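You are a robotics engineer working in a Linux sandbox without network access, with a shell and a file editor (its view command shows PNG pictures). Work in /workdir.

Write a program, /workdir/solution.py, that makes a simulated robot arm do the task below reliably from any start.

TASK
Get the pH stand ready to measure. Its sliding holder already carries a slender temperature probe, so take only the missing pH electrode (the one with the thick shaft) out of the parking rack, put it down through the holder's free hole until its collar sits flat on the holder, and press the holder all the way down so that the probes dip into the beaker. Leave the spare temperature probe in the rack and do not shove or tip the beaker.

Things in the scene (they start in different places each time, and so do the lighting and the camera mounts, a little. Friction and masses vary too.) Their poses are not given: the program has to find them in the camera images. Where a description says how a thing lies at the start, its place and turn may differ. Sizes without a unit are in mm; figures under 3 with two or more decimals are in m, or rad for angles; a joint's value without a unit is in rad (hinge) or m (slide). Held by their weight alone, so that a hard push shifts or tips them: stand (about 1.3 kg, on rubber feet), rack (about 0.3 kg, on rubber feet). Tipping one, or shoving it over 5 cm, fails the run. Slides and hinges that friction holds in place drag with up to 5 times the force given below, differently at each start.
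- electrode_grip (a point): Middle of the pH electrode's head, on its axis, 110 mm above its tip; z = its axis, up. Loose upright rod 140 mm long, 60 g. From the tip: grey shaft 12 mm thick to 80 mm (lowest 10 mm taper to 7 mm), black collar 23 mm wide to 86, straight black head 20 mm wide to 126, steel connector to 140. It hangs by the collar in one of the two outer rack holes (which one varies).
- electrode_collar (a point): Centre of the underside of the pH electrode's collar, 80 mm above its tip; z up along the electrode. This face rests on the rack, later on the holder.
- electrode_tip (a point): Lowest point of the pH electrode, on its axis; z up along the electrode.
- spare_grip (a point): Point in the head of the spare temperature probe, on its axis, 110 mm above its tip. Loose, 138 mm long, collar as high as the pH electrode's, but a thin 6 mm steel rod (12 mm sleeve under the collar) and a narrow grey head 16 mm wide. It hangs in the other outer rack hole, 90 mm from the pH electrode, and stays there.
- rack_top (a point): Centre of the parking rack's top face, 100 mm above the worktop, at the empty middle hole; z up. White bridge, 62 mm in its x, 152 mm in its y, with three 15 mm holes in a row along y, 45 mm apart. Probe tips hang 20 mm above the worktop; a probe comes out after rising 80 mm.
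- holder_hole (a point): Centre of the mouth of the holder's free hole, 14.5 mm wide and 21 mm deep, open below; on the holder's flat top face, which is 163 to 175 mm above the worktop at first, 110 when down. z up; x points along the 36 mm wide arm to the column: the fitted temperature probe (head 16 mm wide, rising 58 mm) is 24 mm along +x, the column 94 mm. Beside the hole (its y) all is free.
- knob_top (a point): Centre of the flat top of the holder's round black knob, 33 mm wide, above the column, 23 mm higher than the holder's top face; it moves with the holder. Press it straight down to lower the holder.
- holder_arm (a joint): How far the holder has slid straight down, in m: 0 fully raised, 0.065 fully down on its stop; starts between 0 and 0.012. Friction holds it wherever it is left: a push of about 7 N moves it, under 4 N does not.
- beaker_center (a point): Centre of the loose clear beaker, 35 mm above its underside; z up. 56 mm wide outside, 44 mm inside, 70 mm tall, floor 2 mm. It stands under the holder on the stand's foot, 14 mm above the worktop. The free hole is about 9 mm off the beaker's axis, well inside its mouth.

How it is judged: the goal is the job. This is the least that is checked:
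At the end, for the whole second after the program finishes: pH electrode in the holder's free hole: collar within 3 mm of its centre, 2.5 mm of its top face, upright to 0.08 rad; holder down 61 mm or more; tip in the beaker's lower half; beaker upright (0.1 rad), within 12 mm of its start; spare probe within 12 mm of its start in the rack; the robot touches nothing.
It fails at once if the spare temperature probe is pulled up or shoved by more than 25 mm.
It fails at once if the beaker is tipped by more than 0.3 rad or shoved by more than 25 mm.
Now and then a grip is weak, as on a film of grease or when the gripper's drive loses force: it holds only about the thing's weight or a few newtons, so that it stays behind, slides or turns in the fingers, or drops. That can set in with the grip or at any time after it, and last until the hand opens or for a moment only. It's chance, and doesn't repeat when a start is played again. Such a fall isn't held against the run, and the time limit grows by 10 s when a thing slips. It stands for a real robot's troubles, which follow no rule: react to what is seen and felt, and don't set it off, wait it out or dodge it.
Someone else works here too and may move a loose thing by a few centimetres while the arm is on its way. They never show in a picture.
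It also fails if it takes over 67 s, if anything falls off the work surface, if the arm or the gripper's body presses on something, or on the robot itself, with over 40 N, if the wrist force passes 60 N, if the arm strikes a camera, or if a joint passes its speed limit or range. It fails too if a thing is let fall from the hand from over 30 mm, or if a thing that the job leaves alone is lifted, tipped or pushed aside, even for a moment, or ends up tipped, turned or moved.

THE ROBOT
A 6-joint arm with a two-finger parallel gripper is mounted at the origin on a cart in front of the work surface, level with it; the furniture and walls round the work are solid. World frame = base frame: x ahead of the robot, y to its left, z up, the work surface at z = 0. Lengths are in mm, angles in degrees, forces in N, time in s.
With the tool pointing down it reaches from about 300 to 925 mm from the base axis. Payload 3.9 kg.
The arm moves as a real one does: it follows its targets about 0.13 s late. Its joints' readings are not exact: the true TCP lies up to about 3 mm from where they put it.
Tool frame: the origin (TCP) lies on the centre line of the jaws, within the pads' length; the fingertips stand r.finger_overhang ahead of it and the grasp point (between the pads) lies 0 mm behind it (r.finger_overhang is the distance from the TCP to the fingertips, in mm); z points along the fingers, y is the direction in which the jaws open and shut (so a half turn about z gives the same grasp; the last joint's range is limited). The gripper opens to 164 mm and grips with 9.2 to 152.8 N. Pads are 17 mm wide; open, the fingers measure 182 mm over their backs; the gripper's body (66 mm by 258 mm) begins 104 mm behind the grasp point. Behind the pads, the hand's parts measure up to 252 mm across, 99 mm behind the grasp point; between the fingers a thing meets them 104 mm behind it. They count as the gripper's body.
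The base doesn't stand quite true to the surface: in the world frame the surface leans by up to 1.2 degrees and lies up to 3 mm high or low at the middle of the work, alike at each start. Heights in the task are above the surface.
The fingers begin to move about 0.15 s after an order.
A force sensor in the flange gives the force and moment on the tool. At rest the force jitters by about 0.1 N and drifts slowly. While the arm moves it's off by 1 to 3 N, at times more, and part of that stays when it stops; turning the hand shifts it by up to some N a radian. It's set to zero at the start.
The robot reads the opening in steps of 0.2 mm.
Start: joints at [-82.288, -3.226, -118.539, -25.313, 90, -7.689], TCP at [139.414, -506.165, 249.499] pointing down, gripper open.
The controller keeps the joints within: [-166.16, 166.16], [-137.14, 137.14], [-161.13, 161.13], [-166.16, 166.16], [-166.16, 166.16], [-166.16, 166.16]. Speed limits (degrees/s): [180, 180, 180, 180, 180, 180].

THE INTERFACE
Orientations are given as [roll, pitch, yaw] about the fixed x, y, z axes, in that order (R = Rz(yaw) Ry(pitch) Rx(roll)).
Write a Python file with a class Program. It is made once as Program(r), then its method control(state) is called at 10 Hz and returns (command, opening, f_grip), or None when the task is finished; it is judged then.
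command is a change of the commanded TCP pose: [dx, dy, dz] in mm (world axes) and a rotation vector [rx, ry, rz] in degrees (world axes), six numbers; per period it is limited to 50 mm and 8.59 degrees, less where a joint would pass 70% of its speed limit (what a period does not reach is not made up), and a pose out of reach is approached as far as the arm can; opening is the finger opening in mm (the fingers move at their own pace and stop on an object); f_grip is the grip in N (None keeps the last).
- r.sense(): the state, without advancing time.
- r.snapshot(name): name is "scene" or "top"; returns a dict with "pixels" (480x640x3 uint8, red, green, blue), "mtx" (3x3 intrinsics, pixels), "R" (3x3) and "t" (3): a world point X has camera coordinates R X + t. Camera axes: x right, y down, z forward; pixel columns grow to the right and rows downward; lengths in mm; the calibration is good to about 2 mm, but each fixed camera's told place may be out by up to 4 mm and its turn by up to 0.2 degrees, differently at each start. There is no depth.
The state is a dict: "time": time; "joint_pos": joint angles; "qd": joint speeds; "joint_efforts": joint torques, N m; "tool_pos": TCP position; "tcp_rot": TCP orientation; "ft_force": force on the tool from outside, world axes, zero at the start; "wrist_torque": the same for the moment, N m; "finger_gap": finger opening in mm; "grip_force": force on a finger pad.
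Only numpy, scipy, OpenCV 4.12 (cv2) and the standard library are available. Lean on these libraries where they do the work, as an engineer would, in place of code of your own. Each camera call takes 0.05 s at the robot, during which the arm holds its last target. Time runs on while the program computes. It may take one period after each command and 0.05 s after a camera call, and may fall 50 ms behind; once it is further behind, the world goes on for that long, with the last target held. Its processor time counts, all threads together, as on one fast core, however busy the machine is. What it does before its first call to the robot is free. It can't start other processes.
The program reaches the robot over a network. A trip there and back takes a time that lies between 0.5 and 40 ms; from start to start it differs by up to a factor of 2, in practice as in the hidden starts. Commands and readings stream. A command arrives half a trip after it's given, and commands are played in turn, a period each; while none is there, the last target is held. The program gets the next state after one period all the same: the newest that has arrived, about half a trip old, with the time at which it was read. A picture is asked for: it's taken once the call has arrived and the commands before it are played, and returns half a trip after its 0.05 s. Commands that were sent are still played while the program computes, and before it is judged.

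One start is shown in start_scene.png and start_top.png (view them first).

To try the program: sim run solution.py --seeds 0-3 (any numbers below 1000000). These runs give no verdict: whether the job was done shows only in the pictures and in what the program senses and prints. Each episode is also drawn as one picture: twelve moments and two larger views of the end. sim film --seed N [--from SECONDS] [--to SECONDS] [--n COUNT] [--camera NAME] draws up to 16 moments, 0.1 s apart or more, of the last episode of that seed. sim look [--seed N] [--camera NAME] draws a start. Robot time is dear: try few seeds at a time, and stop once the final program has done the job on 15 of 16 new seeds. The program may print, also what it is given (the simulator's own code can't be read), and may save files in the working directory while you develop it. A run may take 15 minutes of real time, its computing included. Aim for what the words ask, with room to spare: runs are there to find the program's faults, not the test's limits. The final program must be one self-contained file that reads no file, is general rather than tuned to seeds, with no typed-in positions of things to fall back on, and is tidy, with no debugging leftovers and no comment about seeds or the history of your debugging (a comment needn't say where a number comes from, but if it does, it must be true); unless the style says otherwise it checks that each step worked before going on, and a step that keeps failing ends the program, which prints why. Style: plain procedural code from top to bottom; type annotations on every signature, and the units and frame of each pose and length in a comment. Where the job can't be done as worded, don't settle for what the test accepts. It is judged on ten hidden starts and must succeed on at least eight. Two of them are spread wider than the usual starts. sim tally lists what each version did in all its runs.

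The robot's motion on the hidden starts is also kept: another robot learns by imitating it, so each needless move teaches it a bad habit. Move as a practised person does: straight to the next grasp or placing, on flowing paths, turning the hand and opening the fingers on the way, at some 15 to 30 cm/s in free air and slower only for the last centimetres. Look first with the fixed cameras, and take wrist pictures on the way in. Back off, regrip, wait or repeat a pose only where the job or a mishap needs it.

View /workdir/start_scene.png

View /workdir/start_top.png

```bash
cd /workdir; ls -la; sim --help; sim run --help; sim look --help; sim film --help; nproc; python3 -V
```

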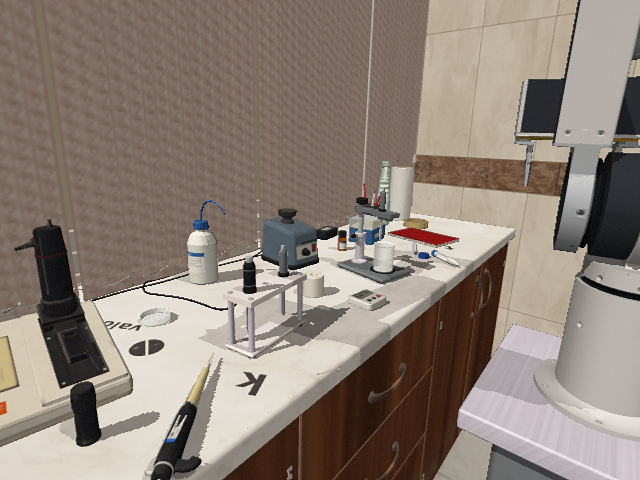

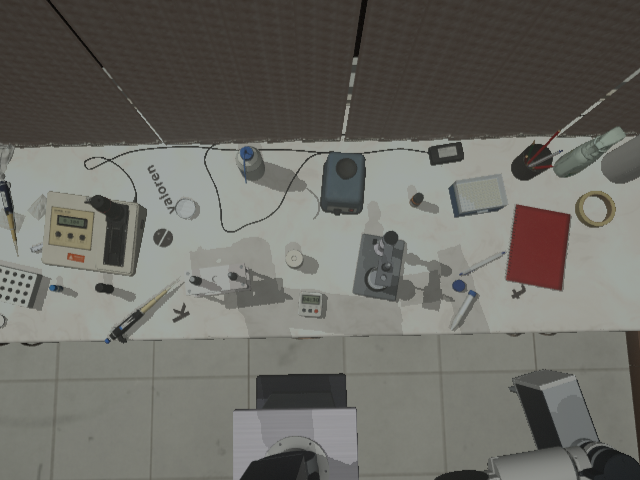

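```text
total 780
drwxr-xr-x  3 agent agent   4096 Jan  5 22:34 .
drwxr-xr-x 23 root  root    4096 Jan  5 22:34 ..
drwxr-xr-x  2 agent agent   4096 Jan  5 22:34 pics
-rw-r--r--  1 agent agent 460352 Jan  1  1970 start_scene.png
-rw-r--r--  1 agent agent 323570 Jan  1  1970 start_top.png
usage: sim [-h] {run,look,film,tally} ...

positional arguments:
  {run,look,film,tally}

options:
  -h, --help            show this help message and exit
usage: sim run [-h] [--seeds SEEDS] [--film] program

positional arguments:
  program

options:
  -h, --help     show this help message and exit
  --seeds SEEDS
  --film
usage: sim look [-h] [--seed SEED] [--camera CAMERA]

options:
  -h, --help       show this help message and exit
  --seed SEED
  --camera CAMERA
usage: sim film [-h] [--seed SEED] [--from START] [--to STOP] [--n N]
                [--camera CAMERA]

options:
  -h, --help       show this help message and exit
  --seed SEED
  --from START
  --to STOP
  --n N
  --camera CAMERA
4
Python 3.13.15
```

```bash
cd /workdir; time sim look --seed 1; sim look --seed 2 --camera top; ls pics; sim tally; python3 -c "import cv2,scipy,numpy;print(cv2.__version__,scipy.__version__,numpy.__version__)"; pip list 2>/dev/null
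```

```text
picture: /workdir/pics/look_1.png
picture: /workdir/pics/look_2.png
look_1.png
look_2.png
no runs yet
4.12.0 1.16.1 2.3.5

real	0m3.843s
user	0m0.022s
sys	0m0.004s
```

View /workdir/pics/look_1.png

View /workdir/pics/look_2.png

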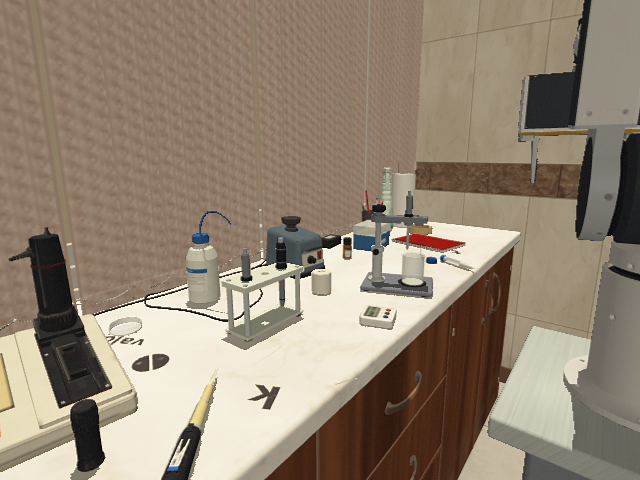

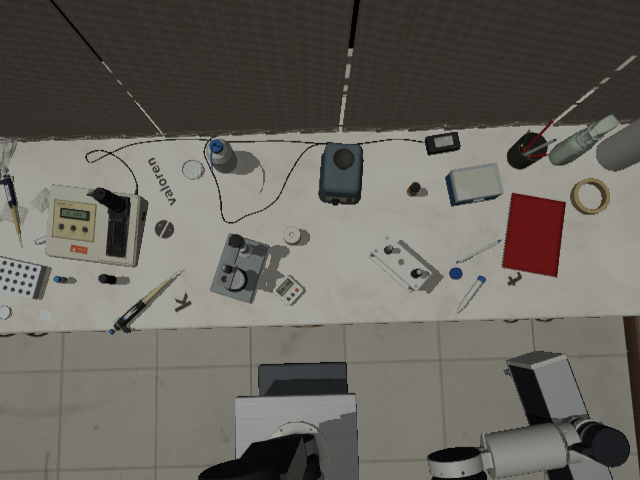

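```bash
cd /workdir; mkdir -p data; cat > grab.py <<'E'
import numpy as np, pickle, os
class Program:
    def __init__(s,r):
        s.r=r
    def control(s,st):
        r=s.r
        d={'st':st,'scene':r.snapshot('scene'),'top':r.snapshot('top'),'scene2':r.snapshot('scene'),'top2':r.snapshot('top')}
        h=int(abs(d['top']['t'][0])*1e6)%100000
        pickle.dump(d,open(f'data/g_{h}.pkl','wb'))
        print('ID',h,r.finger_overhang,st,[a for a in dir(r) if a[0]!='_'])
        for c in('scene','top'):
            print(c,d[c]['mtx'],-d[c]['R'].T@d[c]['t'],d[c]['R'])
        return None
E
time sim run grab.py --seeds 0-1; ls data pics
```

```text
seed 0: ran (1.62 s)
  peaks (forces smoothed over 0.04 s; joint_speed as a share of its limit): {'wrist_N': 0.04, 'joint_speed': 0.0}
  printed:
    ID 66714 11.0 {'time': 0.0, 'joint_pos': array([ -82.28956153,   -3.22253593, -118.57310041,  -25.28835848,
             90.00054314,   -7.69335069]), 'qd': array([ 0.05460649, -0.054032  , -0.09536563, -0.01695478, -0.07009667,
            0.01488925]), 'joint_efforts': array([-3.35914208e-01, -3.08469808e+01,  2.96618337e+01, -7.87395430e+00,
           -5.24364113e-02,  2.08779629e-02]), 'tool_pos': array([ 139.35126098, -505.77789837,  249.05176004]), 'tcp_rot': array([-1.79991134e+02,  6.15733558e-02, -7.45962064e+01]), 'ft_force': array([0., 0., 0.]), 'wrist_torque': array([-5.33934054e-05, -7.51262272e-04,  4.54446361e-04]), 'grip_force': 0.0, 'finger_gap': 164.052} ['PlanningError', 'finger_overhang', 'sense', 'snapshot']
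    scene [[376.59326667   0.         321.6895155 ]
     [  0.         376.59326667 234.59716865]
     [  0.           0.           1.        ]] [ 50.0941332  587.85927954 320.8975366 ] [[-0.81743113 -0.57462617 -0.0401386 ]
     [-0.09105123  0.19770134 -0.97602451]
     [ 0.56878468 -0.79417815 -0.21392766]]
    top [[541.4518028    0.         312.55643682]
     [  0.         541.4518028  241.28972878]
     [  0.           0.           1.        ]] [ 353.54057449  -60.00451082 1444.80790996] [[ 0.00408605 -0.99993863 -0.01029805]
     [-0.98797956 -0.00244537 -0.15456523]
     [ 0.15453056  0.01080582 -0.98792891]]
seed 1: ran (1.66 s)
  peaks (forces smoothed over 0.04 s; joint_speed as a share of its limit): {'wrist_N': 0.04, 'joint_speed': 0.0}
  printed:
    ID 77742 11.0 {'time': 0.0, 'joint_pos': array([ -82.28757601,   -3.22071631, -118.57586938,  -25.29033484,
             90.00110403,   -7.6880989 ]), 'qd': array([-0.01032793, -0.00825776, -0.08151624,  0.01821771,  0.11059555,
            0.09682157]), 'joint_efforts': array([-3.24513281e-01, -3.09159221e+01,  2.96878546e+01, -7.86614662e+00,
            5.66017601e-03,  4.88071163e-02]), 'tool_pos': array([ 139.37000412, -505.7605823 ,  249.01664373]), 'tcp_rot': array([-1.79990234e+02,  6.40878886e-02, -7.45994723e+01]), 'ft_force': array([0., 0., 0.]), 'wrist_torque': array([0.00870756, 0.0058047 , 0.0032811 ]), 'grip_force': 0.0, 'finger_gap': 164.052} ['PlanningError', 'finger_overhang', 'sense', 'snapshot']
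    scene [[376.59326667   0.         321.6895155 ]
     [  0.         376.59326667 234.59716865]
     [  0.           0.           1.        ]] [ 65.35834551 605.6000146  325.83929912] [[-0.79501718 -0.60629417 -0.01884339]
     [-0.12109286  0.1890719  -0.97446823]
     [ 0.59437716 -0.77243718 -0.22373331]]
    top [[541.4518028    0.         312.55643682]
     [  0.         541.4518028  241.28972878]
     [  0.           0.           1.        ]] [ 355.81622697  -71.41287359 1441.78821644] [[-0.01924855 -0.99978935 -0.00712389]
     [-0.99132688  0.02001112 -0.12988676]
     [ 0.13000195  0.00456197 -0.99150324]]
2 run
data:
g_66714.pkl
g_77742.pkl

pics:
look_1.png
look_2.png

real	0m4.100s
user	0m0.023s
sys	0m0.004s
```

```bash
cd /workdir; sed -i "s/print('ID'.*/print('ID',h)/; /for c in/d; /print(c,d/d" grab.py; mv data/g_66714.pkl data/s0.pkl; mv data/g_77742.pkl data/s1.pkl
cat > coll.sh <<'E'
sim run grab.py --seeds $1 | awk '/^seed/{s=$2; sub(":","",s)} /ID/{print "mv data/g_"$2".pkl data/s"s".pkl"}' | sh
E
sh coll.sh 2-23; ls data
cat > v1.py <<'E'
import pickle,numpy as np,cv2
D=[pickle.load(open(f'data/s{i}.pkl','rb')) for i in range(24)]
d=D[0]; print(np.std(d['top']['pixels'].astype(float)-d['top2']['pixels']),np.std(d['scene']['pixels'].astype(float)-d['scene2']['pixels']), d['top']['t']-d['top2']['t'])
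def sheet(ims,n): return np.vstack([np.hstack(ims[i:i+n]) for i in range(0,len(ims),n)])[...,::-1]
cv2.imwrite('pics/a.png',sheet([d['top']['pixels'][130:350,120:520] for d in D],4))
cv2.imwrite('pics/b.png',sheet([d['scene']['pixels'][150:400,130:510] for d in D],4))
E
python3 v1.py
```

View /workdir/pics/a.png

View /workdir/pics/b.png

```text
s0.pkl
s1.pkl
s10.pkl
s11.pkl
s12.pkl
s13.pkl
s14.pkl
s15.pkl
s16.pkl
s17.pkl
s18.pkl
s19.pkl
s2.pkl
s20.pkl
s21.pkl
s22.pkl
s23.pkl
s3.pkl
s4.pkl
s5.pkl
s6.pkl
s7.pkl
s8.pkl
s9.pkl
0.770847409411757 1.5098268630370464 [0. 0. 0.]
```

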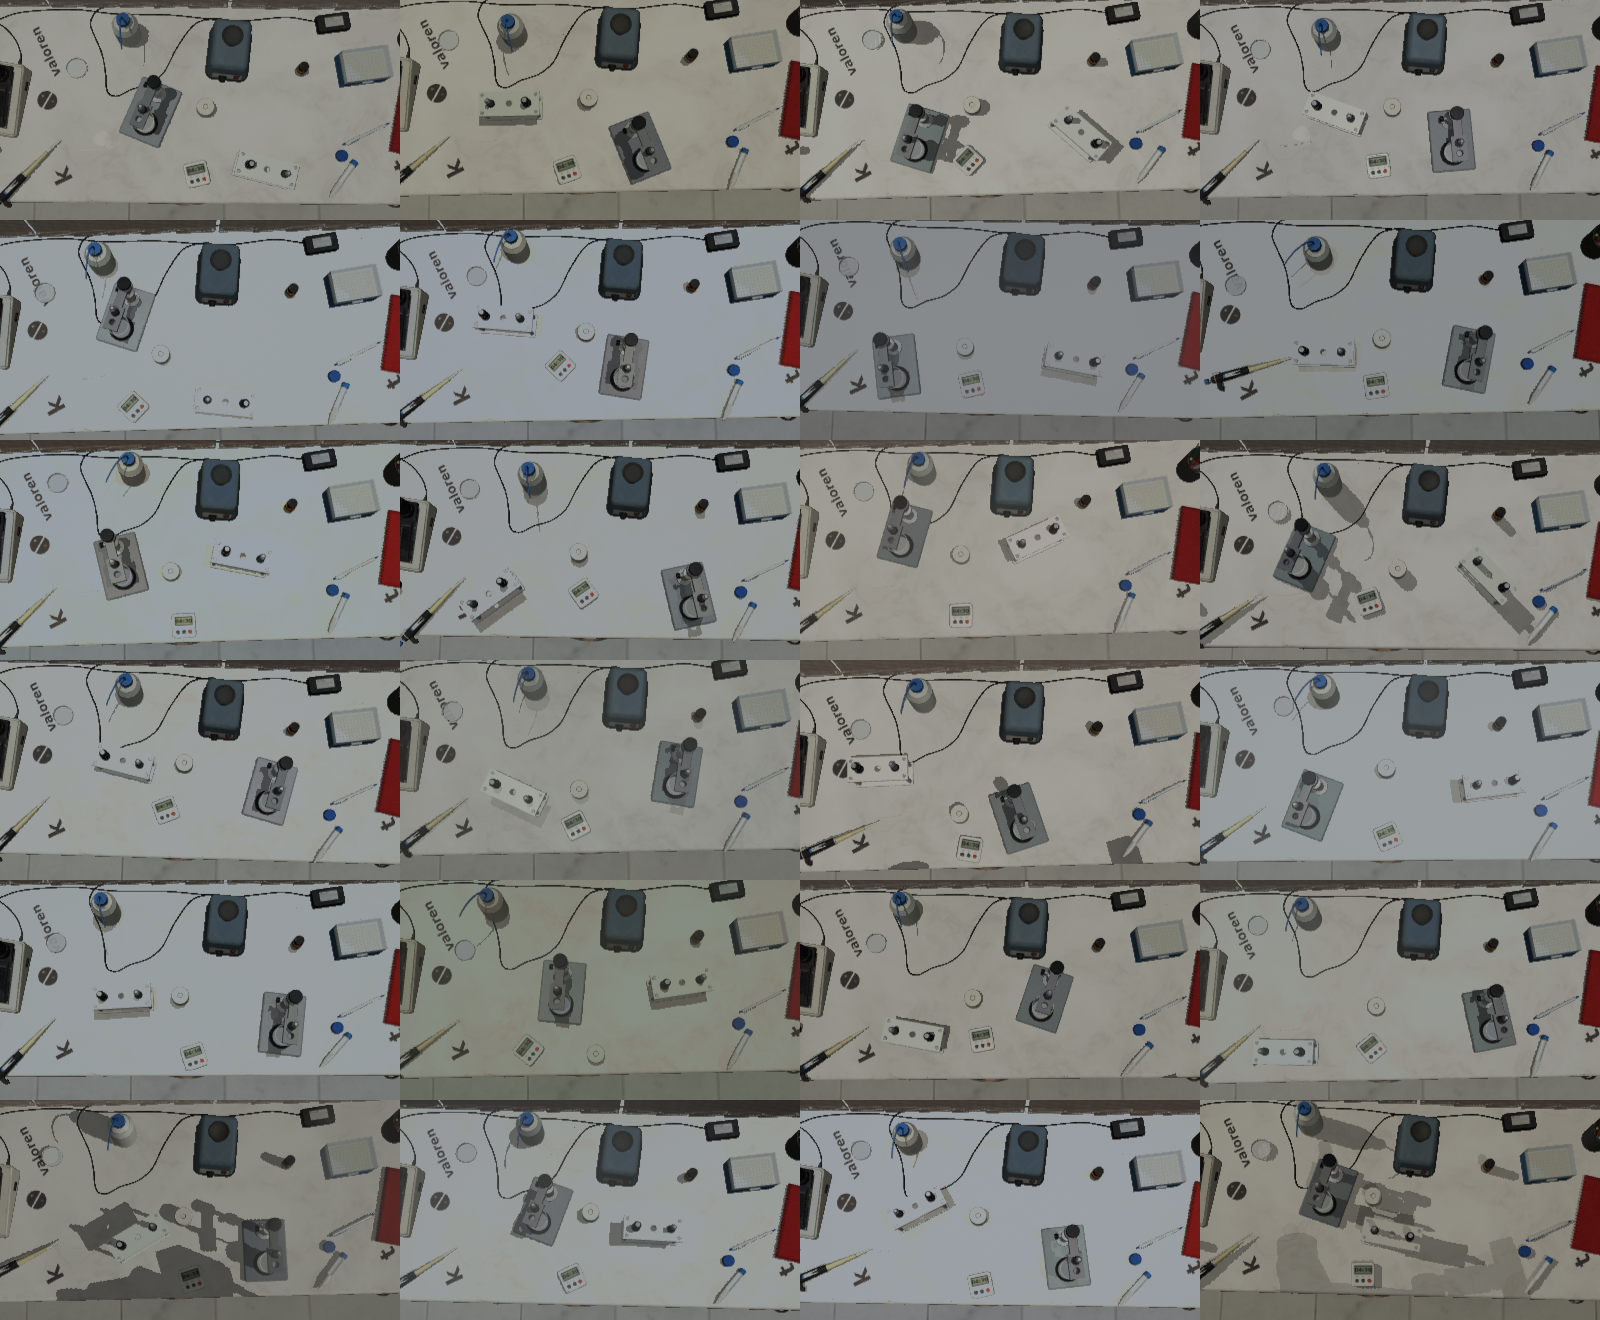

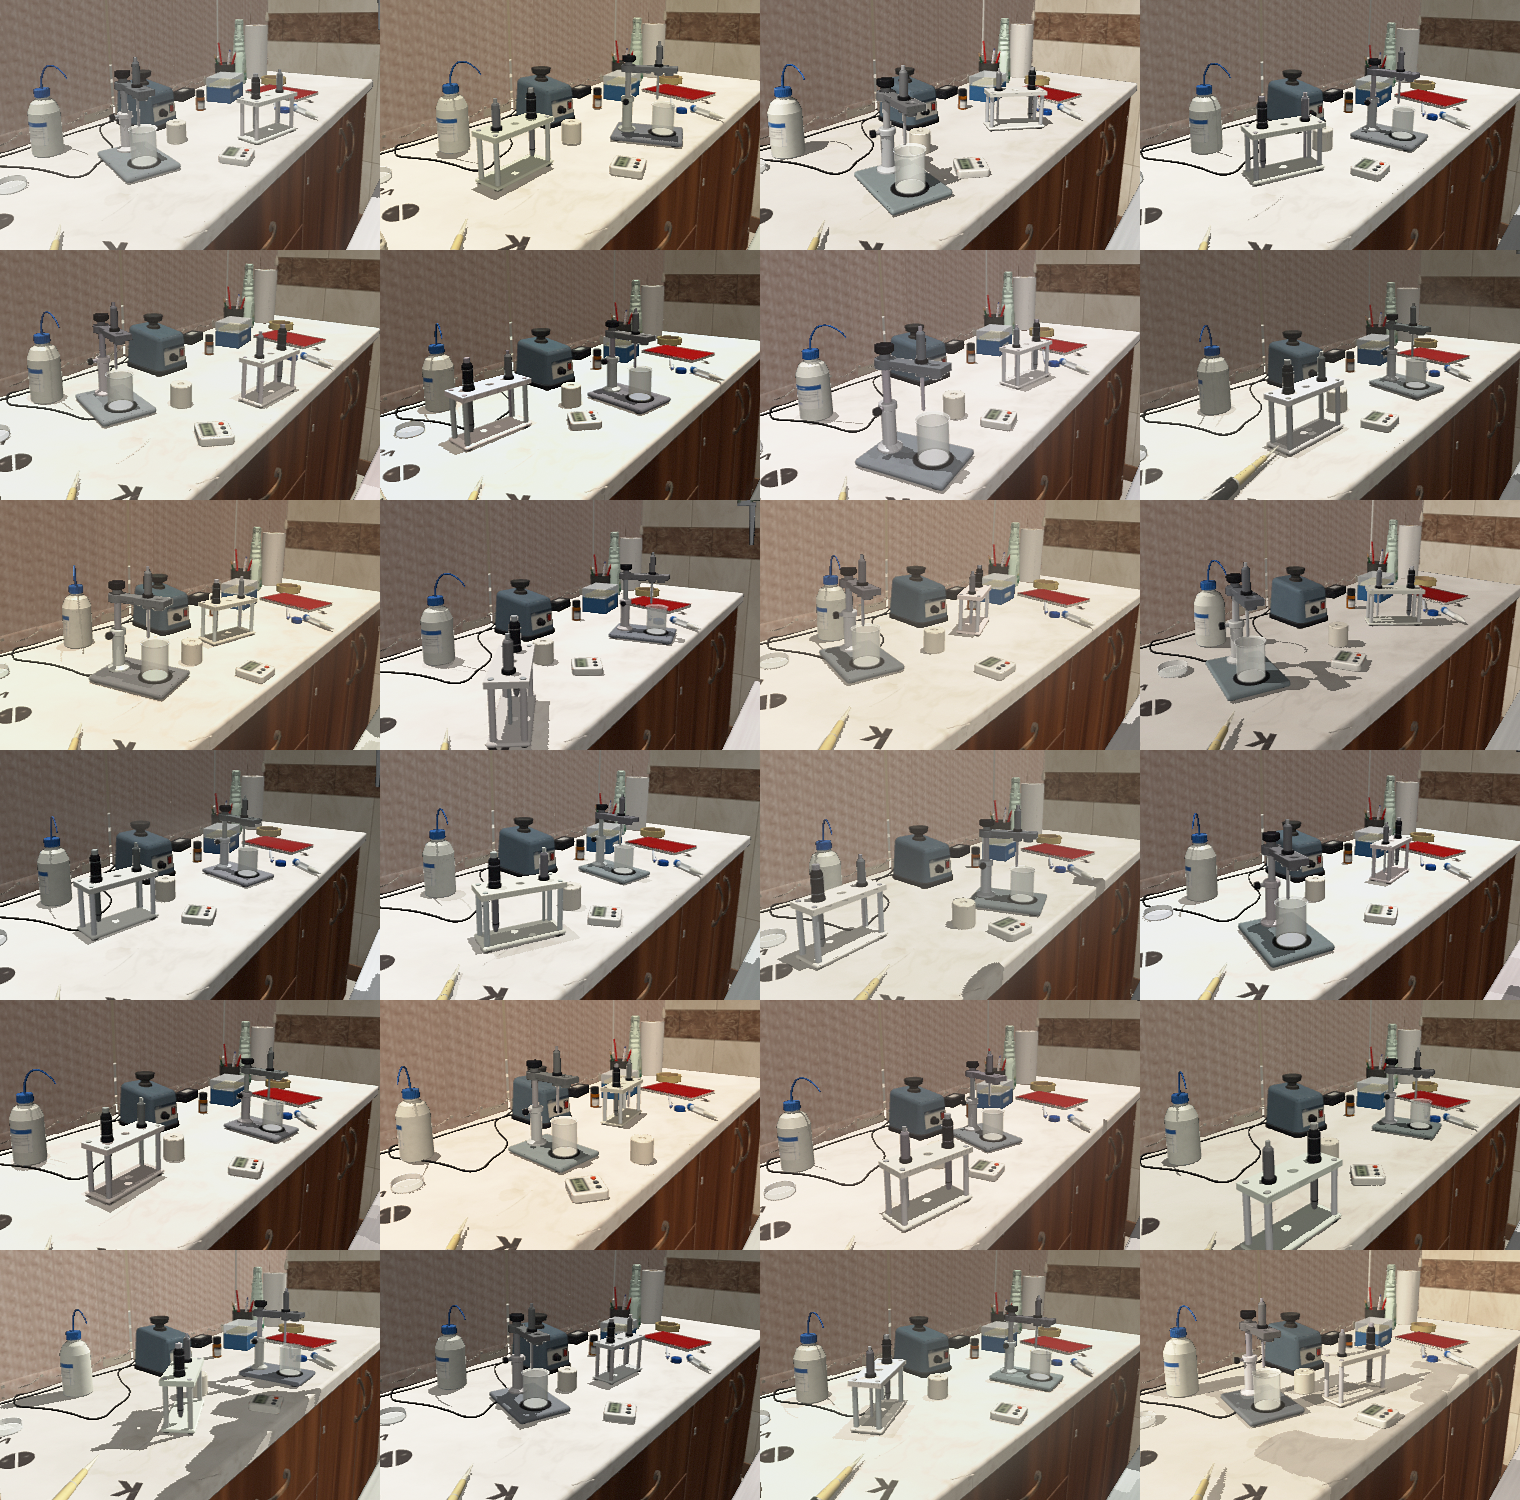

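```bash
cd /workdir; cat > cm.py <<'E'
import pickle,numpy as np,cv2
def load(i): return pickle.load(open(f'data/s{i}.pkl','rb'))
def sheet(ims,n):
    ims=list(ims)
    while len(ims)%n: ims.append(ims[0]*0)
    return np.vstack([np.hstack(ims[i:i+n]) for i in range(0,len(ims),n)])[...,::-1]
def crop(im,u,v,h,k,interp=cv2.INTER_CUBIC):
    p=cv2.copyMakeBorder(im,200,200,200,200,0);u=int(u)+200;v=int(v)+200
    return cv2.resize(p[v-h:v+h,u-h:u+h],None,fx=k,fy=k,interpolation=interp)
def proj(c,X):
    p=(np.asarray(X,float)@c['R'].T+c['t'])@c['mtx'].T; return p[...,:2]/p[...,2:]
def back(c,u,v,z):
    o=-c['R'].T@c['t']; d=c['R'].T@np.linalg.solve(c['mtx'],[u,v,1]); return o+d*(z-o[2])/d[2]
E
cat > v2.py <<'E'
from cm import *
g=lambda im:np.clip(im*1.5,0,255).astype(np.uint8)
T=[(0,150,112),(1,240,148),(6,97,147),(8,121,124),(13,278,113),(20,263,150),(0,266,170),(1,110,105),(11,290,140)]
cv2.imwrite('pics/a.png',sheet([g(crop(load(i)['top']['pixels'],u+120,v+130,45,6,cv2.INTER_NEAREST)) for i,u,v in T],3))
S=[(6,150,155),(8,135,130),(19,150,190),(13,140,145)]
cv2.imwrite('pics/b.png',sheet([crop(load(i)['scene']['pixels'],u+130,v+150,90,5) for i,u,v in S],2))
E
python3 v2.py
```

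View /workdir/pics/a.png

View /workdir/pics/b.png

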